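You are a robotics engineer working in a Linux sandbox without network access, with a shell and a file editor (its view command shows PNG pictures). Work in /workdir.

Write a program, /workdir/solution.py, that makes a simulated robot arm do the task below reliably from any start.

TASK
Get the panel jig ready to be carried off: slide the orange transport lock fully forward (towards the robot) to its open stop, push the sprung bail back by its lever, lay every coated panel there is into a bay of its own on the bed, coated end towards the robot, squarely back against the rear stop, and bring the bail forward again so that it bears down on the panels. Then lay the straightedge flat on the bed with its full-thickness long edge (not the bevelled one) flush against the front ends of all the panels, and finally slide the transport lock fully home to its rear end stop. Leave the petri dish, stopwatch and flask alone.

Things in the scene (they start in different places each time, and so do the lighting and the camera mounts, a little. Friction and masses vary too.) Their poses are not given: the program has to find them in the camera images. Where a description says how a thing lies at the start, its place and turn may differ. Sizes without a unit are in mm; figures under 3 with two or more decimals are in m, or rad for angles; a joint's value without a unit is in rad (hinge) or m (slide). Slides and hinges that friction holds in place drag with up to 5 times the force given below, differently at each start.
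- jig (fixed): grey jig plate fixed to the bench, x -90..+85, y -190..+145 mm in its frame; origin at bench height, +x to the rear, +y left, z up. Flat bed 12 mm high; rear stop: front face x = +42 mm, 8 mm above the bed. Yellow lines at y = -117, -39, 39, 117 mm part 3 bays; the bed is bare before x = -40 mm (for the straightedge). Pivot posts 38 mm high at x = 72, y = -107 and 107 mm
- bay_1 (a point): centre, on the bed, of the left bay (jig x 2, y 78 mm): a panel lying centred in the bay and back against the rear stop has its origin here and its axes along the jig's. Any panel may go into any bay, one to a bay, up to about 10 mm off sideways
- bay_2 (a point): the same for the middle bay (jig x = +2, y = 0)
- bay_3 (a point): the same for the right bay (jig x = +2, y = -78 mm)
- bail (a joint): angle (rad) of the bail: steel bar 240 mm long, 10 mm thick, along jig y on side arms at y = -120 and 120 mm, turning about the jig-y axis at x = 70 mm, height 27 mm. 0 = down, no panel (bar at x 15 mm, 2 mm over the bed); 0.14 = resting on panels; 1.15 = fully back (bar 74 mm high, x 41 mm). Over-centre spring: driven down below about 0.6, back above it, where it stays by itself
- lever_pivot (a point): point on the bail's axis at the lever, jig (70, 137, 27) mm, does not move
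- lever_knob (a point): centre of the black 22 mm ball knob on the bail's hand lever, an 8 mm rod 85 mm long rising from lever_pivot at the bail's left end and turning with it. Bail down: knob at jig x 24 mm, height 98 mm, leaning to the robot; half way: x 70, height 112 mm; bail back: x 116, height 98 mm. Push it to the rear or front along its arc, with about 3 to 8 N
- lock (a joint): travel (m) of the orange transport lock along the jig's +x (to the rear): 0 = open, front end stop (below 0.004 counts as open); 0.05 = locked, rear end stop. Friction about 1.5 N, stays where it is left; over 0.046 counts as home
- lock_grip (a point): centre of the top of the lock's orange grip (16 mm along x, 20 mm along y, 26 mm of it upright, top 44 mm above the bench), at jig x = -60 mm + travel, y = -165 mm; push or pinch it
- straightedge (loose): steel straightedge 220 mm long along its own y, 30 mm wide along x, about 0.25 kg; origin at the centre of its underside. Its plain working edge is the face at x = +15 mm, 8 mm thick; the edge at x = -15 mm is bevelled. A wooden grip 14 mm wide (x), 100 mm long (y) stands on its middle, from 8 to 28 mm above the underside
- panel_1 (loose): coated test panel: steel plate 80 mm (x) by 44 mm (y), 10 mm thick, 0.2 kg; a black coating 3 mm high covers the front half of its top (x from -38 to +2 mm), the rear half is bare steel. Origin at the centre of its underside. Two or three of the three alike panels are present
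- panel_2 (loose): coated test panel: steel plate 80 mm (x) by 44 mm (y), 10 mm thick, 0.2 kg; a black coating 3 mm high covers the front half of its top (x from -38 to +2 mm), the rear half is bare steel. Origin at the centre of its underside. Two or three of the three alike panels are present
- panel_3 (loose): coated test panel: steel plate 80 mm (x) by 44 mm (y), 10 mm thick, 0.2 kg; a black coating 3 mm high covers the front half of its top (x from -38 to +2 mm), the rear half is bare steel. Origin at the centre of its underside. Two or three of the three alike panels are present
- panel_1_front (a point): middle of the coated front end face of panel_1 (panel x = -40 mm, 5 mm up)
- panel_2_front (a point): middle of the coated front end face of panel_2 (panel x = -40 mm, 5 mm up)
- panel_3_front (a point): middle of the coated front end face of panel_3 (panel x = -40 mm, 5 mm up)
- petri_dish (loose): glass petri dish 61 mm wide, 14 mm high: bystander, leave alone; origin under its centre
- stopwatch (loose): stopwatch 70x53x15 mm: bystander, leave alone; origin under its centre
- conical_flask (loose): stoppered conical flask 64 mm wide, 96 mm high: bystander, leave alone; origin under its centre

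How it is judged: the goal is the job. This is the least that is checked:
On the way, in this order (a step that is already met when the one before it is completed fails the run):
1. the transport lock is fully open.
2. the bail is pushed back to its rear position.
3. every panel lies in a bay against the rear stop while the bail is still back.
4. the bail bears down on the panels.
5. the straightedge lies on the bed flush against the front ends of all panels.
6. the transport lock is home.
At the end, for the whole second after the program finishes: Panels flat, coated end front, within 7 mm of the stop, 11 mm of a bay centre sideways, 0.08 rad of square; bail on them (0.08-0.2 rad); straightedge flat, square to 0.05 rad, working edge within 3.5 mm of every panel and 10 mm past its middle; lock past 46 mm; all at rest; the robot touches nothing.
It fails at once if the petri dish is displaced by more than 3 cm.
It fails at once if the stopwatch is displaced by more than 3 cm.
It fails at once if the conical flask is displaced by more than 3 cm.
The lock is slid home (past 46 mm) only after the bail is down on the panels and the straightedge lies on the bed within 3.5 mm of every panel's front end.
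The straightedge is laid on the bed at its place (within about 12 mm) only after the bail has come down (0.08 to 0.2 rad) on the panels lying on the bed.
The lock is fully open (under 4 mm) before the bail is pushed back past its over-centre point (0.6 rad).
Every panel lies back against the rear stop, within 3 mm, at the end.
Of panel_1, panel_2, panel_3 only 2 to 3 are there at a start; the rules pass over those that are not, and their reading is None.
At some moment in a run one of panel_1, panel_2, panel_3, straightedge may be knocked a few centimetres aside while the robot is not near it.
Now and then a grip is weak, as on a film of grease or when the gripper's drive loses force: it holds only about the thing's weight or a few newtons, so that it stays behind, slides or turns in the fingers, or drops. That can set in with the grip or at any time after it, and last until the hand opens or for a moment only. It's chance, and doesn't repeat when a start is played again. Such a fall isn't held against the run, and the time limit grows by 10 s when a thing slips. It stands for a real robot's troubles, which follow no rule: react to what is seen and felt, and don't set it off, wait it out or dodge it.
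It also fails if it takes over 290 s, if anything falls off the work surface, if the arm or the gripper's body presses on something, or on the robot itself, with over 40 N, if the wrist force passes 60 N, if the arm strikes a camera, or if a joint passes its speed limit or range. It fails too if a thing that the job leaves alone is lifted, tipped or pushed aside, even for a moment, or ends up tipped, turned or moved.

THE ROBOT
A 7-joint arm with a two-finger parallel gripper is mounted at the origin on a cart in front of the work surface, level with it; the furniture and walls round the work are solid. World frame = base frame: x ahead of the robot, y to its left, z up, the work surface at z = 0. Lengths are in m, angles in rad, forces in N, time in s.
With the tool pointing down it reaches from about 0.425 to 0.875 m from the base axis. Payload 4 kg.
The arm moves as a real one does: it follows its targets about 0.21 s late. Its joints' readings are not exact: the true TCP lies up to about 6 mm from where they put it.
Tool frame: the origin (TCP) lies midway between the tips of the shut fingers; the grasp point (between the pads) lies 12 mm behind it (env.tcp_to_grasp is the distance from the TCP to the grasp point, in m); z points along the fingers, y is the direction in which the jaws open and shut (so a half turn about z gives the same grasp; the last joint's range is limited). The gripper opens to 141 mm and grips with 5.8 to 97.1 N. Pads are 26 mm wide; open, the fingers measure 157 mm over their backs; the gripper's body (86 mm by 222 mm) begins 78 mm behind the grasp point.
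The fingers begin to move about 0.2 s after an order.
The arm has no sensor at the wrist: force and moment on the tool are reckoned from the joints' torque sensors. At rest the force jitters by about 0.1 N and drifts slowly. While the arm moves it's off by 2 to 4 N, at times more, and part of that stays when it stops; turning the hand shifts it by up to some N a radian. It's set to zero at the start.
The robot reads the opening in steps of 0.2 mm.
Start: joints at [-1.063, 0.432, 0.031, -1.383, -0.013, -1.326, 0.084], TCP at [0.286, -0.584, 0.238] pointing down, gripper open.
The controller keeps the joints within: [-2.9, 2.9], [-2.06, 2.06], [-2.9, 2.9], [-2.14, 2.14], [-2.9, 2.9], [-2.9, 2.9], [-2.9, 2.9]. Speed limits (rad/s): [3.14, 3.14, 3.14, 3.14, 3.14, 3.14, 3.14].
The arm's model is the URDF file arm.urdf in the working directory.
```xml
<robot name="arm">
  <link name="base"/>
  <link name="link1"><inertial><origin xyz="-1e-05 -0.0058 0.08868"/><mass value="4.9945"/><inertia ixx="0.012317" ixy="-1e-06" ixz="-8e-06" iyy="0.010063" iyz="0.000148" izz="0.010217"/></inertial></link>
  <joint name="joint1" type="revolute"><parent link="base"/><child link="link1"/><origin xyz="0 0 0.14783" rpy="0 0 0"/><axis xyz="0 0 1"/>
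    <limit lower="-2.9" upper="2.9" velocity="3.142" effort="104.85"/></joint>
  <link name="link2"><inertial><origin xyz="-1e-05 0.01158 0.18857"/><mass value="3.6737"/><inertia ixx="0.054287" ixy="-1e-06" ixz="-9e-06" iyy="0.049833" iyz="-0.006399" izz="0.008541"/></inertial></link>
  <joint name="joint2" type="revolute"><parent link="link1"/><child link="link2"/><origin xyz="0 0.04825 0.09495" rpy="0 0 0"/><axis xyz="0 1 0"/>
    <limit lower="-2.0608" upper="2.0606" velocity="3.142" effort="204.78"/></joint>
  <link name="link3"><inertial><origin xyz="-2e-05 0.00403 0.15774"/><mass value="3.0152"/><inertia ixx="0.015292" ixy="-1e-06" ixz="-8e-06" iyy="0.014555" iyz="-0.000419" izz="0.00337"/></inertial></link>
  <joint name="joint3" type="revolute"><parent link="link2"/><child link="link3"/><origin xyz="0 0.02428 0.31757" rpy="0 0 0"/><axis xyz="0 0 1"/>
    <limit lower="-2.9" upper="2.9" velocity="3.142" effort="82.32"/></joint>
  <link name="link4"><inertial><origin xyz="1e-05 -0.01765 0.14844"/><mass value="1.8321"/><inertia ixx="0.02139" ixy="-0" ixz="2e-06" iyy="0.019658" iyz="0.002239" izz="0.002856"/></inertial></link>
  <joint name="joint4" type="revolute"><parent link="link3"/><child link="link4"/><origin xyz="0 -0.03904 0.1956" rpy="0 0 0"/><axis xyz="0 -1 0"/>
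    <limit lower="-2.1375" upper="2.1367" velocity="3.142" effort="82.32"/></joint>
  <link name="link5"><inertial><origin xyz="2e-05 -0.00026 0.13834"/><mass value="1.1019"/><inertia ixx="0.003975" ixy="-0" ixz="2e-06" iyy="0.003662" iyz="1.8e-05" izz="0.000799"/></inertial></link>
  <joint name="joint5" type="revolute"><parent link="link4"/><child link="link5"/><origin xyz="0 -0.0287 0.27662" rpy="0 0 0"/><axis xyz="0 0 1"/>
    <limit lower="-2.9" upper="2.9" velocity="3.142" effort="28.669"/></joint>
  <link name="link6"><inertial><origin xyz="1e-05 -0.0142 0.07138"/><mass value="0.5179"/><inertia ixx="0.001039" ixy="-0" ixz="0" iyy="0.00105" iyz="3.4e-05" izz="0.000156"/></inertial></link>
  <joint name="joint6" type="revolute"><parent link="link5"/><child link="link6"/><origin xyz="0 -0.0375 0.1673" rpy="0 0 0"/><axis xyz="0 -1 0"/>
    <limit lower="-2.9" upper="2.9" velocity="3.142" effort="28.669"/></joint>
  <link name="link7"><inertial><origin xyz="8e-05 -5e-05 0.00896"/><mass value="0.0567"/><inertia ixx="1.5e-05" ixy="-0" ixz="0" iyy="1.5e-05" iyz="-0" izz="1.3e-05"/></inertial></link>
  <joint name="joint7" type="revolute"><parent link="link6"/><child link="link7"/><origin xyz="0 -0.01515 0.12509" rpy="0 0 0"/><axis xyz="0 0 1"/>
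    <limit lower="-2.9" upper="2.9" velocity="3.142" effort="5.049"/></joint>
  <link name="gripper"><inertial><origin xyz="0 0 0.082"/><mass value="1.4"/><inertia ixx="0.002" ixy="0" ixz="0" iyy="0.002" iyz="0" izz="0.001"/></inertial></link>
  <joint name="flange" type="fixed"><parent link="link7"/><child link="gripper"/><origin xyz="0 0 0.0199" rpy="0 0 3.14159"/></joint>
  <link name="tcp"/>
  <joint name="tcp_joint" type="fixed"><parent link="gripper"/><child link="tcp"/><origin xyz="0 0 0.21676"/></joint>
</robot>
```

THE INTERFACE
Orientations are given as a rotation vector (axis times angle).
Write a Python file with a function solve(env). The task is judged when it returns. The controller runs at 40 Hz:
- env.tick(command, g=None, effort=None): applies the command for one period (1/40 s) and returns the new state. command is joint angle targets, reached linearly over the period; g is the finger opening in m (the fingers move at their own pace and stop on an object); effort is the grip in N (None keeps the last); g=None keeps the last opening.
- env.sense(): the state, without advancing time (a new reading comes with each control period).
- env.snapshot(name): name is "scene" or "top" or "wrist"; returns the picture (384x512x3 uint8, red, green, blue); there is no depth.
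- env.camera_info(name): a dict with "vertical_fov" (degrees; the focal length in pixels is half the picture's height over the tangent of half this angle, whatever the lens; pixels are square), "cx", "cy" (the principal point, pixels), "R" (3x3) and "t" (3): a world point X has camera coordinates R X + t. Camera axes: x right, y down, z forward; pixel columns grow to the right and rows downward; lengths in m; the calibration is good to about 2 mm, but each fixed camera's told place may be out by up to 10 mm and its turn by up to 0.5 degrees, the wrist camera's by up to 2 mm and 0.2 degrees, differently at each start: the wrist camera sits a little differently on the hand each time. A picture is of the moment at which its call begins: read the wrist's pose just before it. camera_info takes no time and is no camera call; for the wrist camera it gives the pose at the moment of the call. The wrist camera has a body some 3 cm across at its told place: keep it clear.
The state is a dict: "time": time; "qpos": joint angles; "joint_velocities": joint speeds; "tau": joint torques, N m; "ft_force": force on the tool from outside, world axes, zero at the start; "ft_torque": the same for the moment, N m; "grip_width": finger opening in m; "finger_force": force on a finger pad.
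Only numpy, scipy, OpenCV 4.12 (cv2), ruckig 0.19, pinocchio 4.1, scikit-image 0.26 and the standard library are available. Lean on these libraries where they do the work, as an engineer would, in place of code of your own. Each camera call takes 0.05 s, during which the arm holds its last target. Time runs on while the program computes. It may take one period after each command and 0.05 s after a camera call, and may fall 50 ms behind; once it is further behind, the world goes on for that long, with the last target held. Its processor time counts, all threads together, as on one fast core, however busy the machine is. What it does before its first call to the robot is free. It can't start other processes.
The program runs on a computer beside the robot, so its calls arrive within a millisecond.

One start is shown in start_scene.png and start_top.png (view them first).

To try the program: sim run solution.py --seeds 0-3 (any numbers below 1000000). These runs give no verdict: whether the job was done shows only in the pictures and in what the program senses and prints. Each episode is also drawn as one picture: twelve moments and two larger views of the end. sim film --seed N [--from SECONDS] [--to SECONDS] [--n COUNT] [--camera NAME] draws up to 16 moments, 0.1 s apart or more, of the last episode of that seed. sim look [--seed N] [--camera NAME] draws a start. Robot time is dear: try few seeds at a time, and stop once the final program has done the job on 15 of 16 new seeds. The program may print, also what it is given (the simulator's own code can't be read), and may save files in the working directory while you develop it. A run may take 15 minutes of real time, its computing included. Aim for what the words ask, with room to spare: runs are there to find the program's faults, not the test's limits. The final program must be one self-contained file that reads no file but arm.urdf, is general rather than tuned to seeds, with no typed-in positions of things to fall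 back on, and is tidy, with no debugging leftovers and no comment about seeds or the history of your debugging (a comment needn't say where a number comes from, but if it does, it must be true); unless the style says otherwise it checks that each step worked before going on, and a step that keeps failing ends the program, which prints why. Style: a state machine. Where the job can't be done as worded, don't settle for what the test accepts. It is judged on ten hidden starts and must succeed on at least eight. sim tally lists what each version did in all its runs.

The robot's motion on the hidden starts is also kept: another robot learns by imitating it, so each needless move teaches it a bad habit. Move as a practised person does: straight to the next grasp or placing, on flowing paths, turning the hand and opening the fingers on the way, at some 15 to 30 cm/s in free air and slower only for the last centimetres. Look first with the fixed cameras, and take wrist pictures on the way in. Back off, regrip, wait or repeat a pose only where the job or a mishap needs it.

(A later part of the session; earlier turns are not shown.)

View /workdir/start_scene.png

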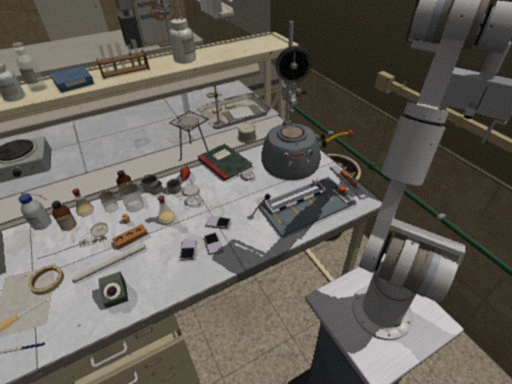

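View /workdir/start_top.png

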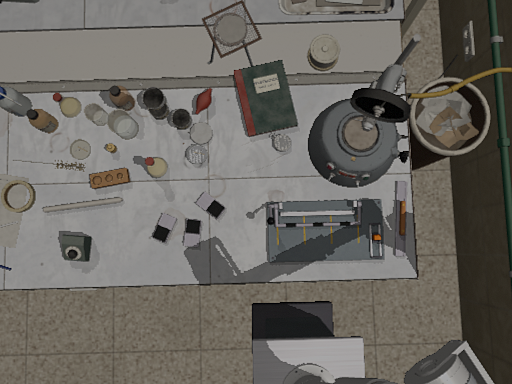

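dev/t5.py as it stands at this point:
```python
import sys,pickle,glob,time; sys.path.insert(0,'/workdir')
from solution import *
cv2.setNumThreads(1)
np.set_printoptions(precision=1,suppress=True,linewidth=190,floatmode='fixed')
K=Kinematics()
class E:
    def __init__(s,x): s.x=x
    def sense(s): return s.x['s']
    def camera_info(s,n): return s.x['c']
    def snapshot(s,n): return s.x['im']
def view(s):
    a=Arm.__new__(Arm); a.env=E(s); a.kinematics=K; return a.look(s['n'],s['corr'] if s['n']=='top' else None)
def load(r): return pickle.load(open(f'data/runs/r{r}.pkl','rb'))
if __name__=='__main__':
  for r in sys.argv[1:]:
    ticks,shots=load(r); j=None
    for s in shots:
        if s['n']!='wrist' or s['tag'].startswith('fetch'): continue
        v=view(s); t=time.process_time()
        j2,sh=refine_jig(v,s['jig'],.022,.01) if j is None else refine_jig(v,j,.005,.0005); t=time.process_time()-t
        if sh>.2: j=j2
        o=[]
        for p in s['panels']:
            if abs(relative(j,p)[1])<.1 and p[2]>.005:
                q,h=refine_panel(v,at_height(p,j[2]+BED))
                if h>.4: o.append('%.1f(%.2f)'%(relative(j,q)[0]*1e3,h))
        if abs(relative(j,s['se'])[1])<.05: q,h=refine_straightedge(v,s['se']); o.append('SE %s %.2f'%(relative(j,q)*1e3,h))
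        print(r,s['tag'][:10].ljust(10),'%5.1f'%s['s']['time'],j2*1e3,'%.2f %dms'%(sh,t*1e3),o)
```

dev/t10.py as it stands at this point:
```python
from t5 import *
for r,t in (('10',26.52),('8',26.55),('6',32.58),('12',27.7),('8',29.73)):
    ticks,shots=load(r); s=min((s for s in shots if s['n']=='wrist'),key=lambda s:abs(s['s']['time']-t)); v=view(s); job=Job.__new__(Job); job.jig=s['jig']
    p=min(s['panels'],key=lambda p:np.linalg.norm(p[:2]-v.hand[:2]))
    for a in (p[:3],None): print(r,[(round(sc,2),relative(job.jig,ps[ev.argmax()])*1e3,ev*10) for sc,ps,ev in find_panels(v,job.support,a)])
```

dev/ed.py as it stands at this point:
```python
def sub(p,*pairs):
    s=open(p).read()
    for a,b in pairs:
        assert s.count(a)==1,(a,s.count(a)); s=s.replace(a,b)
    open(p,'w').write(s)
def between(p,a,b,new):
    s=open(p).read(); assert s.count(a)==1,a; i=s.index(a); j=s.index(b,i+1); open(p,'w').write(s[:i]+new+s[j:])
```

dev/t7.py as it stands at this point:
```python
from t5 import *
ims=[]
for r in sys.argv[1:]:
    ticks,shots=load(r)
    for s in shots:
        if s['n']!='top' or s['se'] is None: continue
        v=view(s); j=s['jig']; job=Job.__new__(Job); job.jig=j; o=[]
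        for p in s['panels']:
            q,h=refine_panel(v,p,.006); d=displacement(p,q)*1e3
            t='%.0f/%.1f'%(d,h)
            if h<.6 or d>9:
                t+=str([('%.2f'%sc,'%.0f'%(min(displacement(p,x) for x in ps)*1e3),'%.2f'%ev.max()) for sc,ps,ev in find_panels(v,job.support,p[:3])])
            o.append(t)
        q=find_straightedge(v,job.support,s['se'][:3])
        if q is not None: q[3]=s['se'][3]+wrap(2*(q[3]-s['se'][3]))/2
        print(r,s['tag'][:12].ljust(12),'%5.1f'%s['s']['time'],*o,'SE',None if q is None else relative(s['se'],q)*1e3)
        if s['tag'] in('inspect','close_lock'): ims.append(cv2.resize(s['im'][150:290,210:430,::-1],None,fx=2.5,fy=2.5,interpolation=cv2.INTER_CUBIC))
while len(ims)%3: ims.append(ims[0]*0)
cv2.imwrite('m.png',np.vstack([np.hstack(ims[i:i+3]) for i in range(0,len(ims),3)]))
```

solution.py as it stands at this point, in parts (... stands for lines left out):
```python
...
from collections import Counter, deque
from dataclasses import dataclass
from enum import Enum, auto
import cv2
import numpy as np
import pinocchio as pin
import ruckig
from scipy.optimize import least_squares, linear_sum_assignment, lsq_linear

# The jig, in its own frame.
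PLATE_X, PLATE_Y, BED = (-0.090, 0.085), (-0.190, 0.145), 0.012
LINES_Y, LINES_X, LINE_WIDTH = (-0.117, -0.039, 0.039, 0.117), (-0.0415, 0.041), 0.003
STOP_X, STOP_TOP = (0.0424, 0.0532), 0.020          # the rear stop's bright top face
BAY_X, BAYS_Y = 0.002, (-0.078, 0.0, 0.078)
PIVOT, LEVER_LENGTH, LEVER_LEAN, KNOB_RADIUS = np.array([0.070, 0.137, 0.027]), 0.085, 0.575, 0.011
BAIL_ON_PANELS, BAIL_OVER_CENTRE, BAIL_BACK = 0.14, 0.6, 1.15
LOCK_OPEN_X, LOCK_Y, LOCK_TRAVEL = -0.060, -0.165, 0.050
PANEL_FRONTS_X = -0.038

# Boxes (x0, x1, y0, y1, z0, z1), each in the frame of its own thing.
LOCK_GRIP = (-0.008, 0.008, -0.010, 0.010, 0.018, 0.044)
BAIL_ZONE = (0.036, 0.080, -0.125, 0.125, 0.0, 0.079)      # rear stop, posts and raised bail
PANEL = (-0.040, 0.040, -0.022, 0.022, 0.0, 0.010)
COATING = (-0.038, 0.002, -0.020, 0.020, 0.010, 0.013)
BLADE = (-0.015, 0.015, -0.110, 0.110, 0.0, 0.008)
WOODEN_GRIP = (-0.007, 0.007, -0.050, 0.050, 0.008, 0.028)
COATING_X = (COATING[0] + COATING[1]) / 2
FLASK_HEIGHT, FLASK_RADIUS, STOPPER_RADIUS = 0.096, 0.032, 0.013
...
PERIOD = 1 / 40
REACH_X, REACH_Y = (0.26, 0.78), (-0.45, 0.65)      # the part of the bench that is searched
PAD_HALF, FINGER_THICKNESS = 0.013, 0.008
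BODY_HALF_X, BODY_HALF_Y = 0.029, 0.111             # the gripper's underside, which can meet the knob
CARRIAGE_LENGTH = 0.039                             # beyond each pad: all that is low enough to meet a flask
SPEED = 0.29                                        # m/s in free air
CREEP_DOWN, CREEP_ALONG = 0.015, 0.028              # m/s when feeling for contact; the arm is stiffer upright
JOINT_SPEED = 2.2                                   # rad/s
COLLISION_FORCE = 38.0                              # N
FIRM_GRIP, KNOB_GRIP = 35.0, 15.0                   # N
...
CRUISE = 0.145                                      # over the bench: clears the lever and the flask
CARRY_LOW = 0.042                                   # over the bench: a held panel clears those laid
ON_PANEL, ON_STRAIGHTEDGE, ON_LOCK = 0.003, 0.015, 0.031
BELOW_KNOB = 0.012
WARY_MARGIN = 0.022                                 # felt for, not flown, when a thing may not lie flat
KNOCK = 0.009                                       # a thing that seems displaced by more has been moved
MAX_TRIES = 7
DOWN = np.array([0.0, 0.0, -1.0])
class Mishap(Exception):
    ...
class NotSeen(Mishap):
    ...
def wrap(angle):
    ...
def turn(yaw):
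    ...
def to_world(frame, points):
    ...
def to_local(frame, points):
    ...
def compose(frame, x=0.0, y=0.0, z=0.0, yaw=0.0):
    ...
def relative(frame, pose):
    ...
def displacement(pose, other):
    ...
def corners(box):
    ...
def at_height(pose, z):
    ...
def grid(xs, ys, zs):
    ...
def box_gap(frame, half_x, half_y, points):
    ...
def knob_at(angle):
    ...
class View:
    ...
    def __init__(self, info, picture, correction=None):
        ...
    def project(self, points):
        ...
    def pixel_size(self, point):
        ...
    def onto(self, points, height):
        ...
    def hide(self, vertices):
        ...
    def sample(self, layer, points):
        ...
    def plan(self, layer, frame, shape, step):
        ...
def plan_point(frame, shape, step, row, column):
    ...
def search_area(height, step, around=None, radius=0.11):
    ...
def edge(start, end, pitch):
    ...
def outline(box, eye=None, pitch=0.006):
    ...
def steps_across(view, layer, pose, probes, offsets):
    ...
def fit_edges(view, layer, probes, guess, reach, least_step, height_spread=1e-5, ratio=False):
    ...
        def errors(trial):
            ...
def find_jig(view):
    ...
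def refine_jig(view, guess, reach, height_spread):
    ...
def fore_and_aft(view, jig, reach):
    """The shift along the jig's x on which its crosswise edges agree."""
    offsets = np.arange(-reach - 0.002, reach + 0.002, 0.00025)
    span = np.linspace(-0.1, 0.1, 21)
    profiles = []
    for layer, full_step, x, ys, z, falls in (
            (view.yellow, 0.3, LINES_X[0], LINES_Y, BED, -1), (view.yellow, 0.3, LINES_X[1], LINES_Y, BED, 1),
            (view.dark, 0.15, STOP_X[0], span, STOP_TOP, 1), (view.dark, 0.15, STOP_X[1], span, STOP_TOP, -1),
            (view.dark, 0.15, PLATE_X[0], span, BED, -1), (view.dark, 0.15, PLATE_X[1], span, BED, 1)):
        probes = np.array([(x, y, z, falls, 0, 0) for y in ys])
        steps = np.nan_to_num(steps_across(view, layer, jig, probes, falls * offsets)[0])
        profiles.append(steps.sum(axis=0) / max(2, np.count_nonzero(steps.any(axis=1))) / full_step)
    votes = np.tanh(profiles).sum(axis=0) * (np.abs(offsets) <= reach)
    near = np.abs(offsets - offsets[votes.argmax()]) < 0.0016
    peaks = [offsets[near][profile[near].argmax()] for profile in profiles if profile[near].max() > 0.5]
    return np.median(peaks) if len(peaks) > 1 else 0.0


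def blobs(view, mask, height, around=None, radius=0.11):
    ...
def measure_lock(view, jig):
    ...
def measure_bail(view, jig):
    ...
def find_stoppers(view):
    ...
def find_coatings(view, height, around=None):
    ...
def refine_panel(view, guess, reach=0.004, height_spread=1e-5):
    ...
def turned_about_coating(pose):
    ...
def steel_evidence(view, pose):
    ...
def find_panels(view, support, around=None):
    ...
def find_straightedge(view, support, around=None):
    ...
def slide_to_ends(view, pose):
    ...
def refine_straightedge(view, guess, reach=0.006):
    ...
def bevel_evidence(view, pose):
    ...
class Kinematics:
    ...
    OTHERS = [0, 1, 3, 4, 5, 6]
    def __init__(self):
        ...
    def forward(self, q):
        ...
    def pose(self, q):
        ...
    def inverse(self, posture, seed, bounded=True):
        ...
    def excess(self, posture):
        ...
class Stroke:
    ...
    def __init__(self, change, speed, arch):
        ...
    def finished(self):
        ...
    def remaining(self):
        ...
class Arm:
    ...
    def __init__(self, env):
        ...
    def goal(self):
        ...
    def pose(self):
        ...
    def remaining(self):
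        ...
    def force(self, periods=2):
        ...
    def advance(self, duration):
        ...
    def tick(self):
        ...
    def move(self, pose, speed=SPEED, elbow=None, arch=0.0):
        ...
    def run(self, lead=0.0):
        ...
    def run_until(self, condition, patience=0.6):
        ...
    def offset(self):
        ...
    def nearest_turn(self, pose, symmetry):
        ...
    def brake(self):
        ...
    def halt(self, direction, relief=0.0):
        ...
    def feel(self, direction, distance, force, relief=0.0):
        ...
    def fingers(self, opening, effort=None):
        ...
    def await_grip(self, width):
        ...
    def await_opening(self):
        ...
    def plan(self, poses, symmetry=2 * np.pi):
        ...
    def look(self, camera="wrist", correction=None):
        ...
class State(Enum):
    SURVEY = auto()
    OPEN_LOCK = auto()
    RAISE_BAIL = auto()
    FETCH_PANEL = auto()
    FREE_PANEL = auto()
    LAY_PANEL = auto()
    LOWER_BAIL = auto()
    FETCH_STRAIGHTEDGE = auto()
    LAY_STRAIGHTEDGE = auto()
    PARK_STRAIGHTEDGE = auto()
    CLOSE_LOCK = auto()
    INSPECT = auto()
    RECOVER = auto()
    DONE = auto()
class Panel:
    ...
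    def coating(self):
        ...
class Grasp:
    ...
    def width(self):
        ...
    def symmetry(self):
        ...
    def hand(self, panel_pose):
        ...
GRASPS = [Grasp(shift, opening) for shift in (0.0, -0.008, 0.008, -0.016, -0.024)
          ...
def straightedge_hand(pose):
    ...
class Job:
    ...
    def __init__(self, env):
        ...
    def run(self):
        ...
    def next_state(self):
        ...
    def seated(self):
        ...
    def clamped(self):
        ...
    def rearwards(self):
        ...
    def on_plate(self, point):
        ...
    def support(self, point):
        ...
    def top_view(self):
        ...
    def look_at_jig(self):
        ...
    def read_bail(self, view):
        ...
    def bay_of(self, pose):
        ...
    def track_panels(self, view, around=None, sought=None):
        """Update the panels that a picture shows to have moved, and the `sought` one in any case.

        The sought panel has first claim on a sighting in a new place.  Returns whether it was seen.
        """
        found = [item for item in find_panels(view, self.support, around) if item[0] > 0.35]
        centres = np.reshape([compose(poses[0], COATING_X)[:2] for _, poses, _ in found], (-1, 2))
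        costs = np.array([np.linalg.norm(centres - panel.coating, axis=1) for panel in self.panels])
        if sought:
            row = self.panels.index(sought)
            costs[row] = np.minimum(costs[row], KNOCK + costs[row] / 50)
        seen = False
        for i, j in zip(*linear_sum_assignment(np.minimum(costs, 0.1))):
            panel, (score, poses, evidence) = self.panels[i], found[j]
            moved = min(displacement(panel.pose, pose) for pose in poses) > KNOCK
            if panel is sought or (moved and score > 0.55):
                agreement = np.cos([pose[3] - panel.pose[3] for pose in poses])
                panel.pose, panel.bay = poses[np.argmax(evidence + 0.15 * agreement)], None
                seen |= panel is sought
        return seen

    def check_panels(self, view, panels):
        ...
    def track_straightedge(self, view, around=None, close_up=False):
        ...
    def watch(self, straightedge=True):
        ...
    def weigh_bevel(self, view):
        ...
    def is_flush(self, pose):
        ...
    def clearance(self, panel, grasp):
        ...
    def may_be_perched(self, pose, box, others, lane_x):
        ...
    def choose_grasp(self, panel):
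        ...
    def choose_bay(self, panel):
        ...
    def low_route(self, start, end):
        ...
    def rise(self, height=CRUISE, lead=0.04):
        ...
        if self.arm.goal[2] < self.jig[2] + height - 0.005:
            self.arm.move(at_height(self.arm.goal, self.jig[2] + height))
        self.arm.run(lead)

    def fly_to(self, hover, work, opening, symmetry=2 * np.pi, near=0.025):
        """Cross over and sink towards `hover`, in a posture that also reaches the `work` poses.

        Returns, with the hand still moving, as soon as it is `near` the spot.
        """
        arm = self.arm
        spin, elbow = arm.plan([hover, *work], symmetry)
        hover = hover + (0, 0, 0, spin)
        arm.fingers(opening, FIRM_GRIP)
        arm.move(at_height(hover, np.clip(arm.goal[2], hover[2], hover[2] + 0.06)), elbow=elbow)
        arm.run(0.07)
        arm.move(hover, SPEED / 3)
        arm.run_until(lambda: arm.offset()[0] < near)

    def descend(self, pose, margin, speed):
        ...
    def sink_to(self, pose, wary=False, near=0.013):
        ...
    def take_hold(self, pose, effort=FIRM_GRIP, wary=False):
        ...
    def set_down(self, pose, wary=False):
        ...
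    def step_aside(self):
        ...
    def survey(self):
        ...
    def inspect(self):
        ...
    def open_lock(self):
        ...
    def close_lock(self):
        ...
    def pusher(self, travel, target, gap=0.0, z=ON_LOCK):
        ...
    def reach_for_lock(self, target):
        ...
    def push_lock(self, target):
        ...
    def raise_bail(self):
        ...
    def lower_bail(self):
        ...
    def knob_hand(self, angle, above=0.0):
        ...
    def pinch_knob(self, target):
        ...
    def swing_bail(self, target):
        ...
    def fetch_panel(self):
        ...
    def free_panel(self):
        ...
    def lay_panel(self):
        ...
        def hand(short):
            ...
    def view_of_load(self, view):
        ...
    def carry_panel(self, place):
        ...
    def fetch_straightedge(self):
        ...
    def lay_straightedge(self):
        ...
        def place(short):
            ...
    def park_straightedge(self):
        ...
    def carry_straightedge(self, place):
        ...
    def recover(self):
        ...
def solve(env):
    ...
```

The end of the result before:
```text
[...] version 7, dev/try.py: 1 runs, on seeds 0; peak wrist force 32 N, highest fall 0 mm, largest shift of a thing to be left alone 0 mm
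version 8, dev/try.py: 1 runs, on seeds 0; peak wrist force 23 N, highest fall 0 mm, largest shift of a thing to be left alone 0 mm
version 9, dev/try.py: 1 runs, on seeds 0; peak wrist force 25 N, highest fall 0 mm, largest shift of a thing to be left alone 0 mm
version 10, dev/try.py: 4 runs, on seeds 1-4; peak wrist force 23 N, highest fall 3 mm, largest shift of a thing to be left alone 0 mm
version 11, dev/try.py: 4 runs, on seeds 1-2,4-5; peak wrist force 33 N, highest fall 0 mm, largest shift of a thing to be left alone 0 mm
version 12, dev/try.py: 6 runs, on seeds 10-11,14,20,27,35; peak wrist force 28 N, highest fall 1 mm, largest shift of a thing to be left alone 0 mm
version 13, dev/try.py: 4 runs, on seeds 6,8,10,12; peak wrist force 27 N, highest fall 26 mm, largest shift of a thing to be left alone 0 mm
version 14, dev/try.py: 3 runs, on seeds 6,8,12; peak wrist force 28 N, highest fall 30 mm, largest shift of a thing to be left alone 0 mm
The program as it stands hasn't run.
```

```bash
cd /workdir && cat > dev/t10.py <<'E'
from t5 import *
import solution as S
def fa(view,jig,reach):
    offsets = np.arange(-reach - 0.002, reach + 0.002, 0.00025)
    span = np.linspace(-0.1, 0.1, 21)
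    profiles = []
    for layer, full_step, x, ys, z, falls in (
            (view.yellow, 0.3, LINES_X[0], LINES_Y, BED, -1), (view.yellow, 0.3, LINES_X[1], LINES_Y, BED, 1),
            (view.dark, 0.15, STOP_X[0], span, STOP_TOP, 1), (view.dark, 0.15, STOP_X[1], span, STOP_TOP, -1),
            (view.dark, 0.15, PLATE_X[0], span, BED, -1), (view.dark, 0.15, PLATE_X[1], span, BED, 1)):
        probes = np.array([(x, y, z, falls, 0, 0) for y in ys])
        steps = np.nan_to_num(steps_across(view, layer, jig, probes, falls * offsets)[0])
        profiles.append(steps.sum(axis=0) / max(2, np.count_nonzero(steps.any(axis=1))) / full_step)
    votes = np.tanh(profiles).sum(axis=0) * (np.abs(offsets) <= reach)
    near = np.abs(offsets - offsets[votes.argmax()]) < 0.0016
    LOG.append(' '.join('%5.1f'%(offsets[near][p[near].argmax()]*1e3) if p[near].max()>.5 else '    -' for p in profiles))
    peaks = [offsets[near][profile[near].argmax()] for profile in profiles if profile[near].max() > 0.5]
    return np.median(peaks) if len(peaks) > 1 else 0.0
S.fore_and_aft=fa
for r in sys.argv[1:]:
    ticks,shots=load(r); first=True
    for s in shots:
        if s['n']!='wrist' or s['tag'].startswith('fetch') or s['tag'] in('end','inspect'): continue
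        v=view(s); LOG=[]
        j2,sh=refine_jig(v,s['jig'],.026,.01) if first else refine_jig(v,s['jig'],.006,.0005); first=False
        print(r,s['tag'][:10].ljust(10),'%5.1f'%s['s']['time'],relative(s['jig'],v.hand)[:3]*1e3,'d',relative(s['jig'],j2)*1e3,'%.2f'%sh,'|',LOG[0])
E
python dev/t10.py 12 8 35 27 20 14
```

```text
12 open_lock    2.5 [ -24.4 -186.3  183.1] d [-4.4 -9.8 -0.4 -7.9] 0.80 |  -4.0  -4.5  -4.0  -4.2  -3.5  -4.5
12 raise_bail   6.8 [ 18.7 114.0 138.3] d [ 2.0 -1.3  0.0  3.8] 0.79 |   1.8   1.3   2.0   2.0     -   2.0
12 raise_bail   9.3 [115.2 134.6  98.7] d [0.0 0.0 0.0 0.0] 0.00 |     -     -     -     -     -   3.3
12 lay_panel   19.7 [ -9.0 -31.2  42.2] d [-1.0  1.1  0.1 -3.3] 0.52 |  -1.0     -  -1.0  -0.7   0.0  -1.5
12 lay_panel   22.2 [ -1.1 -78.7  56.8] d [-0.3  0.4  0.1  1.2] 0.80 |     -  -0.5   0.0   0.3     -  -0.5
12 lay_panel   26.9 [-14.4  52.3  43.0] d [ 1.3 -0.6  0.0  0.5] 0.62 |   1.0     -   1.5   1.3     -   0.3
12 lay_panel   39.8 [-54.6   1.4  22.8] d [ 0.3 -0.2  0.4  0.5] 1.00 |   0.3  -0.2   0.5   1.5     -     -
12 lay_panel   42.8 [-34.3  -3.3  56.0] d [-0.0 -0.0 -0.1 -0.5] 0.89 |   0.0     -     -   0.0     -  -1.2
12 lay_panel   44.6 [-36.4   0.8  24.3] d [-6.2 -0.1  0.1  0.4] 0.94 |     -  -6.0  -6.2  -6.2     -     -
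12 lay_panel   47.2 [ 5.5 -0.3 56.9] d [ 6.3 -0.2 -0.1  0.6] 0.86 |     -   6.0   6.5   6.8     -   5.8
12 lay_panel   52.0 [-15.2 135.2  42.9] d [ 1.5 -0.4  0.1 -0.3] 0.55 |   1.5     -   1.5   1.3     -   0.5
12 lay_panel   54.5 [-0.8 75.4 57.2] d [-1.0  0.1 -0.0  0.7] 0.80 |     -  -1.2  -0.7  -0.5     -  -1.2
12 lower_bail  55.4 [ 99.0 124.5 145.0] d [ 1.3 -0.6  0.0  4.0] 0.12 |     -     -   1.0   1.5     -   2.8
12 lower_bail  57.9 [ 31.5 136.0 101.8] d [ 1.1 -0.2  0.2  0.8] 0.75 |     -   0.0   1.0   1.3     -   1.3
12 lay_straig  63.0 [-55.4 -52.5  73.4] d [-0.2  0.8 -0.2 -2.5] 0.65 |     -  -0.2  -0.5   0.0   0.3  -1.7
12 lay_straig  71.3 [-54.4 -49.5  73.0] d [ 0.3 -0.5  0.2  0.7] 0.65 |     -   0.3   0.3   0.5   0.8  -1.0
12 raise_bail  81.3 [ 30.5 114.2 149.6] d [ 0.5 -0.6  0.1  0.3] 0.78 |   0.5  -0.7   0.5   0.5     -   0.5
12 raise_bail  83.8 [115.3 134.5  98.7] d [0.0 0.0 0.0 0.0] 0.00 |     -     -     -     -     -   3.0
12 lower_bail  85.8 [ 97.6 125.7 144.9] d [ 0.7 -0.4  0.0  0.9] 0.15 |     -     -   0.3   0.8     -   2.0
12 lower_bail  88.3 [ 32.0 136.2 102.0] d [ 0.6 -0.1  0.2  1.4] 0.75 |     -  -0.7   0.5   0.5     -   0.8
12 lay_straig  93.4 [-55.9 -48.0  72.9] d [-1.0  0.9 -0.2 -1.0] 0.60 |     -  -1.0  -1.0  -0.7  -0.2  -2.2
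12 lay_straig  95.9 [-55.1  -1.8  61.2] d [ 0.8 -0.4  0.3  0.2] 0.90 |   1.3   0.8   0.3   0.8   1.0  -0.7
12 close_lock  97.2 [ -81.4 -147.4  105.4] d [-1.7  1.0 -0.4 -2.5] 0.75 |  -1.0  -2.0  -2.0  -1.7  -1.2     -
8 open_lock    2.4 [ -23.4 -184.9  182.7] d [-4.2  2.5 -2.4 -4.4] 0.80 |  -4.2  -4.2  -4.2  -3.7  -3.2  -4.5
8 raise_bail   6.5 [ 19.6 113.5 138.2] d [ 2.0 -1.3  1.8  2.6] 0.78 |   2.0   1.8   2.0   2.5     -   2.3
8 raise_bail   9.0 [114.4 136.8  99.2] d [0.0 0.0 0.0 0.0] 0.00 |     -     -     -     -     -   3.3
8 lay_panel   18.1 [ -7.8 -27.0  42.9] d [-1.5 -0.3  0.1 -1.2] 0.57 |  -1.2  -1.5  -1.7  -1.0     -  -2.0
8 lay_panel   20.5 [  0.4 -77.3  56.8] d [-0.2  1.6  0.5 -0.5] 0.80 |     -  -0.2   0.0   0.5     -  -0.2
8 lay_panel   25.7 [-11.1  56.2  43.7] d [ 0.7 -2.3 -0.3 -7.4] 0.58 |   0.0     -   1.0   0.8     -  -0.2
8 lay_panel   42.8 [-49.0  31.4  36.5] d [ 0.4 -0.9  0.6 -3.1] 0.90 |   1.0   0.5  -0.5   0.3   1.8  -0.5
8 lay_panel   45.7 [-34.7  -1.5  56.0] d [0.2 0.9 0.6 1.9] 0.89 |   0.3     -     -   0.5     -  -0.7
8 lay_panel   47.6 [-36.1  -0.4  27.1] d [ 0.0  0.1 -0.4 -0.2] 0.89 |   0.0     -     -   0.0     -     -
8 lay_panel   50.1 [-1.7  0.3 57.5] d [-0.2 -0.3  0.5  2.9] 0.86 |     -  -0.5  -0.2   0.3     -  -0.7
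8 lay_panel   60.7 [-13.2 127.3  43.5] d [ 1.0 -0.9  0.0 -2.0] 0.45 |   1.5     -   1.0   1.5     -   0.3
8 lay_panel   63.2 [-1.4 76.8 57.4] d [-0.5  0.7  0.3  0.9] 0.80 |     -  -0.7  -0.2   0.0     -  -0.7
8 lower_bail  64.0 [ 94.0 125.6 144.7] d [ 1.8 -0.6 -0.0 13.0] 0.15 |     -   0.5   1.8   1.5     -   3.0
8 lower_bail  66.5 [ 31.5 135.8 102.7] d [ 0.7 -0.2  0.3 -1.2] 0.75 |     -  -0.7   0.5   1.0     -   1.0
8 lay_straig  71.1 [-55.4 -41.6  72.6] d [ 0.9  2.1 -1.0 -9.6] 0.65 |   1.3   0.8   0.5   0.8   1.8  -0.5
8 lay_straig  81.1 [-67.6 -38.0  67.4] d [ 0.3  0.1 -0.3 -2.7] 0.70 |   0.8   0.3   0.0   0.3   1.0  -1.0
8 lay_straig  85.7 [-66.8  -2.3  27.6] d [-0.0 -0.1 -0.4 -0.6] 0.90 |   0.5   0.0  -0.2  -0.2   0.5     -
8 lay_straig  88.0 [-56.3  -1.5  61.2] d [0.1 0.0 0.4 0.6] 0.85 |   0.3   0.0  -0.2   0.3   0.3  -1.5
8 close_lock  89.3 [ -85.8 -143.8  103.3] d [-3.6  0.0 -1.9  1.7] 0.76 |     -  -3.7  -3.7  -3.5  -3.2     -
35 open_lock    2.3 [ -23.2 -184.5  182.3] d [ -4.3  -2.3  -2.6 -27.5] 0.80 |  -4.0  -4.5  -4.0  -4.0  -3.2  -4.2
35 raise_bail   6.2 [ 19.9 112.5 137.8] d [ 2.8 -1.6 -0.1  4.4] 0.79 |   2.8   2.0   2.5   3.3     -   3.0
35 raise_bail   8.8 [113.9 135.5  99.5] d [0.0 0.0 0.0 0.0] 0.00 |     -     -     -     -     -   3.3
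35 lay_panel   13.1 [-12.9 -21.1  44.1] d [-1.5  0.4  0.2 -3.0] 0.59 |     -  -1.2  -2.7  -1.0     -  -2.0
35 lay_panel   15.6 [ -1.1 -77.0  57.7] d [-0.4  0.3 -0.1 -0.4] 0.80 |     -  -0.7   0.3   0.0     -  -0.7
35 lay_panel   20.0 [-10.6  54.6  44.1] d [ 1.3 -0.4  0.2  1.5] 0.54 |   1.5     -   1.3   1.8     -   0.8
35 lay_panel   22.5 [-1.8  0.3 56.8] d [-0.6 -0.3  0.1  0.4] 0.86 |     -  -0.7  -0.5   0.0     -  -0.7
35 lay_panel   27.4 [-12.4 129.3  43.6] d [ 1.5 -0.3  0.1 -1.3] 0.45 |   1.8     -   1.3   1.8     -   1.0
35 lay_panel   29.9 [-1.1 78.2 57.3] d [-0.6 -0.1  0.0  2.5] 0.80 |     -  -0.7  -0.5   0.0     -  -0.7
35 lower_bail  30.8 [ 94.4 126.8 144.0] d [ 1.5 -1.0  0.0  7.3] 0.15 |     -     -   1.5   1.5     -   3.3
35 lower_bail  33.2 [ 31.6 135.9 103.2] d [ 1.0 -0.3  0.2 -1.2] 0.75 |     -   0.0   1.0   1.3     -   1.0
35 lay_straig  38.2 [-58.6 -38.9  71.3] d [ 0.8  2.9  0.6 -3.1] 0.70 |   1.5   0.8   0.8   0.8   1.0  -0.7
35 lay_straig  40.8 [-53.8   0.5  62.1] d [ 0.9 -0.1  0.8  1.2] 0.90 |   1.3   1.0   0.8   1.0   1.3  -0.5
35 close_lock  42.1 [ -84.0 -144.5  102.8] d [-3.5 -0.9 -0.7 -1.7] 0.76 |     -  -3.5  -3.5  -3.5  -2.5     -
27 open_lock    2.9 [ -19.7 -186.8  182.3] d [-9.0 -2.2 -3.9 -4.7] 0.80 |  -9.0  -9.0  -8.7  -9.0  -8.0  -9.2
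27 raise_bail   7.0 [ 18.2 113.9 138.5] d [ 3.0 -1.1  2.2  3.2] 0.79 |   3.3   2.8   3.3   3.0     -   2.8
27 raise_bail   9.5 [116.0 132.4  97.6] d [0.0 0.0 0.0 0.0] 0.00 |     -     -     -     -     -   2.8
27 lay_panel   14.7 [ -8.3 -74.9  94.3] d [-2.0  0.7 -1.1 -0.0] 0.75 |  -2.0  -2.0  -2.5  -2.0     -  -2.5
27 lay_panel   17.0 [ -0.9 -80.1  58.5] d [-0.5  0.1  0.0 -0.1] 0.80 |     -  -0.7  -0.2   0.0     -  -0.7
27 lay_panel   21.3 [-8.1 51.6 43.6] d [ 1.5 -0.3  0.5 -0.8] 0.50 |   1.5   1.5   1.3   1.5     -   1.0
27 lay_panel   23.8 [-0.7 -2.3 56.7] d [-0.5 -0.2 -0.1  2.7] 0.86 |     -  -0.7  -0.2  -0.2     -  -0.7
27 lay_panel   29.1 [-11.2 117.1  43.5] d [ 1.7 -0.2  0.2 -1.9] 0.30 |     -     -   2.5   1.8     -   1.0
27 lay_panel   31.6 [ 1.5 76.3 57.4] d [ 0.7 -0.0  0.4 -1.6] 0.80 |     -   0.5   1.0   1.0     -   0.5
27 lower_bail  32.5 [ 94.7 127.1 145.4] d [ 1.3 -1.1  0.1  8.0] 0.15 |     -     -   0.8   1.3     -   2.8
27 lower_bail  34.9 [ 32.3 134.2 101.5] d [ 1.1 -0.2  0.6 -0.4] 0.75 |     -  -0.2   1.3   1.3     -   1.0
27 lay_straig  40.2 [-59.9 -53.5  73.3] d [-1.8  2.3 -0.5 -3.1] 0.65 |     -  -1.7  -1.7  -2.0  -1.2  -3.5
27 lay_straig  42.7 [-53.1  -2.3  61.3] d [0.5 0.2 0.4 2.3] 0.85 |   0.8   0.5   0.5   0.3   0.8  -1.0
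27 close_lock  44.3 [ -82.9 -144.5   99.7] d [-0.2 -1.7 -0.3 -1.8] 0.75 |  -0.2  -0.5  -0.2  -0.7   0.3     -
20 open_lock    2.2 [ -20.7 -184.8  182.0] d [ -2.4   8.9  -0.9 -25.4] 0.77 |  -2.5  -2.5  -2.7  -2.2  -1.5  -2.2
20 raise_bail   6.3 [ 19.4 113.3 138.3] d [ 2.8 -1.4  0.2  4.3] 0.79 |   2.8   2.0   2.3   2.8     -   4.3
20 raise_bail   8.8 [114.9 134.9  99.0] d [0.0 0.0 0.0 0.0] 0.00 |     -     -     -     -     -   2.8
20 lay_panel   13.6 [-10.6 -26.2  44.3] d [-1.6  0.1 -0.3 -3.7] 0.57 |  -1.5     -  -1.7  -1.0     -  -1.7
20 lay_panel   16.0 [ -1.6 -78.9  57.6] d [-0.4  0.6 -0.0  0.1] 0.80 |     -  -0.5  -0.2   0.3     -  -0.5
20 lay_panel   21.1 [ -9.3 136.2  43.5] d [ 2.3 -0.9  0.2  4.0] 0.40 |   2.3     -   1.3   2.3     -   2.8
20 lay_panel   23.6 [-0.6 75.7 57.0] d [-0.8  0.1  0.1 -0.2] 0.80 |     -  -1.0  -0.7  -0.7     -   0.8
20 lower_bail  24.5 [ 99.1 123.2 144.5] d [0.5 0.0 0.0 0.0] 0.00 |     -     -   0.3   0.5     -   2.5
20 lower_bail  27.0 [ 30.3 135.9 102.0] d [ 0.9 -0.3  0.3  0.7] 0.75 |     -  -0.2   0.5   1.3     -   2.5
20 lay_straig  31.9 [-57.8 -37.5  73.4] d [-0.2  1.4  0.2 -3.6] 0.65 |     -   0.0  -0.5  -0.2   0.5  -1.7
20 lay_straig  34.4 [-55.4  -2.1  61.4] d [ 0.8 -0.3  0.4  2.1] 0.90 |   1.3   1.0   0.3   0.8   1.3  -0.7
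20 close_lock  35.7 [ -83.0 -146.1  104.4] d [-2.6  0.1 -0.5 -3.2] 0.70 |     -  -2.5  -2.7  -2.7  -1.7     -
14 open_lock    2.5 [ -22.0 -187.4  184.5] d [ -2.9 -13.4  -1.5 -22.7] 0.80 |  -3.0  -3.2  -3.5  -3.0  -2.0  -3.7
14 raise_bail   6.5 [ 19.1 113.5 138.3] d [ 2.5 -1.3  0.5  2.6] 0.79 |   2.5   2.0   2.5   2.5     -   3.0
14 raise_bail   9.1 [115.1 134.8  98.7] d [0.0 0.0 0.0 0.0] 0.00 |     -     -     -     -     -   5.3
14 lay_panel   13.7 [ -7.9 -74.8  93.3] d [-2.1  0.8 -0.2 -1.3] 0.75 |  -1.7     -  -2.5  -1.5     -  -2.5
14 lay_panel   16.0 [ -0.6 -80.0  57.6] d [ 0.0  0.0 -0.2 -1.9] 0.80 |     -   0.0   0.3   0.8     -  -0.2
14 lay_panel   21.9 [-12.2 103.8  43.2] d [ 2.3 -1.3  0.2  3.6] 0.35 |     -     -   3.3   2.3     -   1.3
14 lay_panel   24.4 [-0.9 75.4 57.1] d [-1.0  0.7 -0.0 -1.0] 0.80 |     -  -1.0  -0.7  -0.2     -  -1.0
14 lower_bail  25.3 [ 94.0 127.3 144.9] d [ 2.3 -0.6 -0.0  3.3] 0.17 |     -     -   1.3   2.3     -   3.8
14 lower_bail  27.7 [ 33.0 132.2 101.9] d [ 1.0 -0.2  0.1  0.6] 0.71 |     -   0.0   1.0   1.3     -   2.0
14 lay_straig  32.6 [-60.5 -45.6  72.0] d [ 0.2  2.2  0.1 -0.4] 0.70 |     -   0.3   0.0   0.3   0.8  -1.2
14 lay_straig  35.1 [-54.3  -2.4  61.4] d [ 0.8 -0.3  0.6  1.3] 0.82 |     -   1.0   0.5   0.8   1.3  -0.7
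14 close_lock  36.5 [ -81.3 -146.4  102.2] d [-2.5 -0.9 -0.4 -3.0] 0.70 |     -  -2.5  -2.5  -2.5  -1.7     -
14 close_lock  40.3 [ -82.3 -147.4  100.6] d [-2.5 -0.7 -0.2 -1.2] 0.70 |     -  -2.5  -2.5  -2.2  -1.7     -
```

```bash
cd /workdir && python - <<'E'
import sys; sys.path.insert(0,'dev')
from ed import *
P='solution.py'
sub(P,
("votes = np.tanh(profiles).sum(axis=0) * (np.abs(offsets) <= reach)","votes = np.tanh(profiles).sum(axis=0) - 1.5 * (offsets / reach) ** 2"),
('"""The shift along the jig\'s x on which its crosswise edges agree."""','"""The shift along the jig\'s x on which its crosswise edges agree; a small one is preferred."""'),
("BAIL_ON_PANELS, BAIL_OVER_CENTRE, BAIL_BACK = 0.14, 0.6, 1.15","BAIL_ON_PANELS, BAIL_BACK = 0.14, 1.15"),
("""        Returns, with the hand still moving, as soon as it is `near` the spot.""","""        Returns, with the hand still moving, once it is `near` the spot and its camera has a view."""),
("""        arm.run_until(lambda: arm.offset()[0] < near)
""","""        arm.run_until(lambda: arm.offset()[0] < near and arm.pose[2] > hover[2] - 0.03
                      and arm.state["grip_width"] > opening - 0.015)
"""),
("""            if panel is sought or (moved and score > 0.55):""","""            face = to_world(poses[0], outline((*np.add(COATING[:4], (-0.004, 0.004, -0.004, 0.004)), *COATING[4:]))[:, :3])
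            in_full_view = np.isfinite(view.sample(view.grey, face)).all()
            if panel is sought or (moved and score > (0.55 if in_full_view else 0.68)):"""),
)
E
sed -i 's/votes = np.tanh(profiles).sum(axis=0) \* (np.abs(offsets) <= reach)/votes = np.tanh(profiles).sum(axis=0) - 1.5 * (offsets \/ reach) ** 2/' dev/t10.py; python dev/t10.py 12 8 | cut -c1-90 | awk '{print}' | head -50; python dev/t7.py 12 8 6 10 | cut -c1-200
```

```text
12 open_lock    2.5 [ -24.4 -186.3  183.1] d [-4.4 -9.8 -0.4 -7.9] 0.80 |  -4.0  -4.5  -4.
12 raise_bail   6.8 [ 18.7 114.0 138.3] d [ 2.0 -1.3  0.0  3.8] 0.79 |   1.8   1.3   2.0  
12 raise_bail   9.3 [115.2 134.6  98.7] d [0.0 0.0 0.0 0.0] 0.00 |     -     -     -     -
12 lay_panel   19.7 [ -9.0 -31.2  42.2] d [-1.0  1.1  0.1 -3.3] 0.52 |  -1.0     -  -1.0  
12 lay_panel   22.2 [ -1.1 -78.7  56.8] d [-0.3  0.4  0.1  1.2] 0.80 |     -  -0.5   0.0  
12 lay_panel   26.9 [-14.4  52.3  43.0] d [ 1.3 -0.6  0.0  0.5] 0.62 |   1.0     -   1.5  
12 lay_panel   39.8 [-54.6   1.4  22.8] d [ 0.3 -0.2  0.4  0.5] 1.00 |   0.3  -0.2   0.5  
12 lay_panel   42.8 [-34.3  -3.3  56.0] d [-0.0 -0.0 -0.1 -0.5] 0.89 |   0.0     -     -  
12 lay_panel   44.6 [-36.4   0.8  24.3] d [ 0.3 -0.0  0.1  0.2] 0.89 |   0.3     -     -  
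12 lay_panel   47.2 [ 5.5 -0.3 56.9] d [ 6.3 -0.2 -0.1  0.6] 0.86 |     -   6.0   6.5   6.
12 lay_panel   52.0 [-15.2 135.2  42.9] d [ 1.5 -0.4  0.1 -0.3] 0.55 |   1.5     -   1.5  
12 lay_panel   54.5 [-0.8 75.4 57.2] d [-1.0  0.1 -0.0  0.7] 0.80 |     -  -1.2  -0.7  -0.
12 lower_bail  55.4 [ 99.0 124.5 145.0] d [ 1.3 -0.6  0.0  4.0] 0.12 |     -     -   1.0  
12 lower_bail  57.9 [ 31.5 136.0 101.8] d [ 1.1 -0.2  0.2  0.8] 0.75 |     -   0.0   1.0  
12 lay_straig  63.0 [-55.4 -52.5  73.4] d [-0.2  0.8 -0.2 -2.5] 0.65 |     -  -0.2  -0.5  
12 lay_straig  71.3 [-54.4 -49.5  73.0] d [ 0.3 -0.5  0.2  0.7] 0.65 |     -   0.3   0.3  
12 raise_bail  81.3 [ 30.5 114.2 149.6] d [ 0.5 -0.6  0.1  0.3] 0.78 |   0.5  -0.7   0.5  
12 raise_bail  83.8 [115.3 134.5  98.7] d [0.0 0.0 0.0 0.0] 0.00 |     -     -     -     -
12 lower_bail  85.8 [ 97.6 125.7 144.9] d [ 0.7 -0.4  0.0  0.9] 0.15 |     -     -   0.3  
12 lower_bail  88.3 [ 32.0 136.2 102.0] d [ 0.6 -0.1  0.2  1.4] 0.75 |     -  -0.7   0.5  
12 lay_straig  93.4 [-55.9 -48.0  72.9] d [-1.0  0.9 -0.2 -1.0] 0.60 |     -  -1.0  -1.0  
12 lay_straig  95.9 [-55.1  -1.8  61.2] d [ 0.8 -0.4  0.3  0.2] 0.90 |   1.3   0.8   0.3  
12 close_lock  97.2 [ -81.4 -147.4  105.4] d [-1.7  1.0 -0.4 -2.5] 0.75 |  -1.0  -2.0  -2.
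8 open_lock    2.4 [ -23.4 -184.9  182.7] d [-4.2  2.5 -2.4 -4.4] 0.80 |  -4.2  -4.2  -4.2
8 raise_bail   6.5 [ 19.6 113.5 138.2] d [ 2.0 -1.3  1.8  2.6] 0.78 |   2.0   1.8   2.0   
8 raise_bail   9.0 [114.4 136.8  99.2] d [0.0 0.0 0.0 0.0] 0.00 |     -     -     -     - 
8 lay_panel   18.1 [ -7.8 -27.0  42.9] d [-1.5 -0.3  0.1 -1.2] 0.57 |  -1.2  -1.5  -1.7  -
8 lay_panel   20.5 [  0.4 -77.3  56.8] d [-0.2  1.6  0.5 -0.5] 0.80 |     -  -0.2   0.0   
8 lay_panel   25.7 [-11.1  56.2  43.7] d [ 0.7 -2.3 -0.3 -7.4] 0.58 |   0.0     -   1.0   
8 lay_panel   42.8 [-49.0  31.4  36.5] d [ 0.4 -0.9  0.6 -3.1] 0.90 |   1.0   0.5  -0.5   
8 lay_panel   45.7 [-34.7  -1.5  56.0] d [0.2 0.9 0.6 1.9] 0.89 |   0.3     -     -   0.5 
8 lay_panel   47.6 [-36.1  -0.4  27.1] d [ 0.0  0.1 -0.4 -0.2] 0.89 |   0.0     -     -   
8 lay_panel   50.1 [-1.7  0.3 57.5] d [-0.2 -0.3  0.5  2.9] 0.86 |     -  -0.5  -0.2   0.3
8 lay_panel   60.7 [-13.2 127.3  43.5] d [ 1.0 -0.9  0.0 -2.0] 0.45 |   1.5     -   1.0   
8 lay_panel   63.2 [-1.4 76.8 57.4] d [-0.5  0.7  0.3  0.9] 0.80 |     -  -0.7  -0.2   0.0
8 lower_bail  64.0 [ 94.0 125.6 144.7] d [ 1.8 -0.6 -0.0 13.0] 0.15 |     -   0.5   1.8   
8 lower_bail  66.5 [ 31.5 135.8 102.7] d [ 0.7 -0.2  0.3 -1.2] 0.75 |     -  -0.7   0.5   
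8 lay_straig  71.1 [-55.4 -41.6  72.6] d [ 0.9  2.1 -1.0 -9.6] 0.65 |   1.3   0.8   0.5   
8 lay_straig  81.1 [-67.6 -38.0  67.4] d [ 0.3  0.1 -0.3 -2.7] 0.70 |   0.8   0.3   0.0   
8 lay_straig  85.7 [-66.8  -2.3  27.6] d [-0.0 -0.1 -0.4 -0.6] 0.90 |   0.5   0.0  -0.2  -
8 lay_straig  88.0 [-56.3  -1.5  61.2] d [0.1 0.0 0.4 0.6] 0.85 |   0.3   0.0  -0.2   0.3 
8 close_lock  89.3 [ -85.8 -143.8  103.3] d [-3.6  0.0 -1.9  1.7] 0.76 |     -  -3.7  -3.7
12 raise_bail     8.8 0/0.0[] 0/0.6[('0.55', '2', '0.83')] 0/1.0 SE [ 0.0 -3.4 -0.0  7.0]
12 lay_panel     21.3 0/0.0[] 0/1.0 0/1.0 SE [-0.0 -0.1 -0.0  1.3]
12 recover       34.9 2/1.0 5/1.0 0/1.0 SE None
12 lay_panel     41.9 0/0.0[] 0/0.0[('0.20', '142', '0.49')] 0/1.0 SE [-0.0 -0.1 -0.0  1.5]
12 lay_panel     46.4 0/0.0[] 0/0.0[] 0/1.0 SE [ 0.0 -3.4 -0.0  8.3]
12 lay_panel     53.7 2/1.0 0/0.0[('0.94', '78', '0.99')] 0/0.0[] SE [ 0.0 -3.3 -0.0  7.6]
12 lower_bail    56.5 2/1.0 2/1.0 2/1.0 SE [ 0.0 -3.3 -0.0  8.1]
12 lower_bail    57.4 3/1.0 2/1.0 2/1.0 SE [-0.0 -3.3 -0.0  6.6]
12 fetch_straig  61.1 3/1.0 3/1.0 2/1.0 SE None
12 recover       66.0 3/1.0 3/1.0 2/1.0 SE [ -5.7 -80.1  -0.0 323.9]
12 fetch_straig  69.8 0/0.0[('0.79', '79', '0.81')] 1/0.9 2/1.0 SE None
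12 fetch_straig  75.5 2/0.6 0/0.0[('0.60', '77', '0.65'), ('0.54', '76', '0.45')] 3/0.3[('0.59', '25', '0.44'), ('0.24', '80', '0.42')] SE None
12 raise_bail    83.3 2/1.0 2/1.0 26/1.0[('0.97', '27', '0.99')] SE [ 3.3 -3.7 -0.0 -1.9]
12 lower_bail    86.9 2/1.0 2/1.0 2/1.0 SE [ 3.3 -3.7 -0.0 -2.1]
12 lower_bail    87.8 3/0.9 2/1.0 2/1.0 SE [ 3.3 -3.7 -0.0 -2.8]
12 fetch_straig  91.5 3/0.9 3/1.0 2/1.0 SE None
12 close_lock    97.8 2/1.0 3/1.0 2/1.0 SE [ -0.6  -2.5   0.0 -17.8]
12 inspect      100.2 0/0.0[('0.93', '80', '1.00'), ('0.27', '68', '0.62')] 3/1.0 2/1.0 SE [ -0.6   0.1   0.0 -16.5]
12 end          100.3 0/0.0[('0.96', '80', '1.00'), ('0.27', '68', '0.65')] 3/1.0 2/1.0 SE [ -0.6  -0.1   0.0 -15.8]
8 raise_bail     8.5 0/0.0[] 0/1.0 0/0.9 SE [-0.0  0.1 -0.0 -1.1]
8 lay_panel     19.7 0/0.0[] 0/1.0 0/0.9 SE None
8 recover       28.9 1/1.0 0/0.0[('0.95', '45', '1.00'), ('0.94', '86', '1.00')] 0/0.9 SE None
8 recover       37.5 1/1.0 5/1.0 0/0.9 SE None
8 lay_panel     44.9 0/0.0[] 0/0.0[] 0/0.9 SE [ 41.3   1.5  -0.0 227.0]
8 lay_panel     49.2 0/0.0[] 0/0.0[] 0/0.9 SE [ 41.3   1.5  -0.0 228.1]
8 lay_panel     62.3 2/1.0 0/0.0[('0.95', '79', '0.67')] 0/0.0[] SE [ 41.3   1.6  -0.0 228.4]
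8 lower_bail    65.1 1/1.0 1/1.0 1/1.0 SE [ 41.3   1.6  -0.0 228.0]
8 lower_bail    66.0 1/1.0 1/1.0 4/0.9 SE [ 41.3   1.6  -0.0 227.0]
8 fetch_straig  69.3 4/0.4[('0.94', '78', '0.98')] 1/1.0 1/1.0 SE None
8 fetch_straig  75.0 0/0.0[] 0/0.0[('0.94', '77', '0.98')] 1/1.0 SE None
8 fetch_straig  79.4 0/0.0[] 26/0.4[('0.94', '77', '0.98')] 1/1.0 SE None
8 fetch_straig  85.3 0/0.0[] 0/0.0[('0.21', '53', '0.81')] 15/0.5[('0.35', '79', '0.49')] SE None
8 close_lock    89.9 2/0.9 1/1.0 2/1.0 SE [-0.5 -0.7  0.0  6.4]
8 inspect       92.5 6/0.4[('0.95', '79', '1.00'), ('0.23', '98', '0.73')] 1/1.0 2/1.0 SE [-0.8 -4.1  0.0 -7.9]
8 end           92.6 6/0.4[('0.95', '79', '1.00'), ('0.22', '97', '0.56')] 1/1.0 2/1.0 SE [-0.8 -4.1  0.0 -8.7]
6 raise_bail     8.9 0/1.0 0/0.0[] 0/0.0[] SE [ 0.0 -0.0  0.0  0.4]
6 lay_panel     27.1 0/1.0 0/0.0[('0.87', '63', '0.67')] 0/0.0[] SE [-0.5  0.9  0.0 -0.8]
6 lay_panel     31.8 0/1.0 0/1.0 0/0.0[] SE [-0.2  0.8  0.0  8.8]
6 recover       46.6 0/1.0 7/1.0 1/1.0 SE None
6 lay_panel     53.8 0/1.0 0/0.0[] 0/0.0[] SE [ 0.0 -0.0 -0.0  1.1]
6 lay_panel     58.3 0/1.0 0/0.0[] 0/0.0[] SE [-0.0 -0.0  0.0  0.5]
6 lay_panel     65.7 0/0.0[('0.22', '90', '0.33')] 0/0.0[('0.65', '77', '0.99'), ('0.23', '31', '0.33')] 1/0.8 SE [ 0.0 -0.0 -0.0  0.2]
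6 lower_bail    68.5 1/1.0 1/1.0 1/1.0 SE [-0.0 -0.0  0.0 -0.3]
6 lower_bail    69.4 1/1.0 3/1.0 2/1.0 SE [-0.0 -0.0  0.0 -0.1]
6 fetch_straig  72.8 2/1.0 2/1.0 1/1.0 SE None
6 fetch_straig  78.6 3/1.0 0/0.0[('0.78', '79', '0.85')] 0/0.0[] SE None
6 fetch_straig  84.6 2/0.3[('0.34', '19', '0.71')] 0/0.0[('0.33', '76', '0.71')] 0/0.0[] SE None
6 close_lock    89.2 2/1.0 2/1.0 1/1.0 SE [-1.2 -2.5  0.0 -6.7]
6 inspect       91.8 2/1.0 2/1.0 0/0.0[('0.81', '79', '0.99')] SE [-1.2 -1.8  0.0 -9.6]
6 end           91.9 2/1.0 2/1.0 0/0.0[('0.81', '79', '0.99')] SE [-1.2 -1.8  0.0 -9.1]
10 raise_bail     8.7 0/0.0[] 1/0.5[('0.48', '2', '0.11')] SE [-0.0  0.1  0.0 -0.7]
10 lay_panel     14.1 0/0.0[] 0/1.0 SE [-0.0  0.1  0.0 -1.1]
10 lay_panel     19.5 0/0.0[] 0/1.0 SE [-0.0  0.2  0.0 -1.4]
10 recover       28.4 1/1.0 10/1.0[('0.79', '10', '0.98')] SE None
10 lay_panel     36.0 1/1.0 0/0.0[] SE [-0.0  0.2  0.0 -1.0]
10 lower_bail    38.8 1/1.0 2/1.0 SE [-0.0  0.1  0.0 -0.2]
10 lower_bail    39.8 1/1.0 2/1.0 SE [ 0.0  0.2  0.0 -0.7]
10 fetch_straig  43.5 1/1.0 2/1.0 SE None
10 fetch_straig  49.5 0/0.0[] 2/0.9 SE None
10 close_lock    56.0 1/0.9 2/1.0 SE [  0.2  -2.3   0.0 -10.0]
10 inspect       58.5 0/0.0[] 2/1.0 SE [ 0.2 -2.3  0.0 -7.8]
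10 end           58.5 0/0.0[] 2/1.0 SE [ 0.2 -2.3  0.0 -7.3]
```

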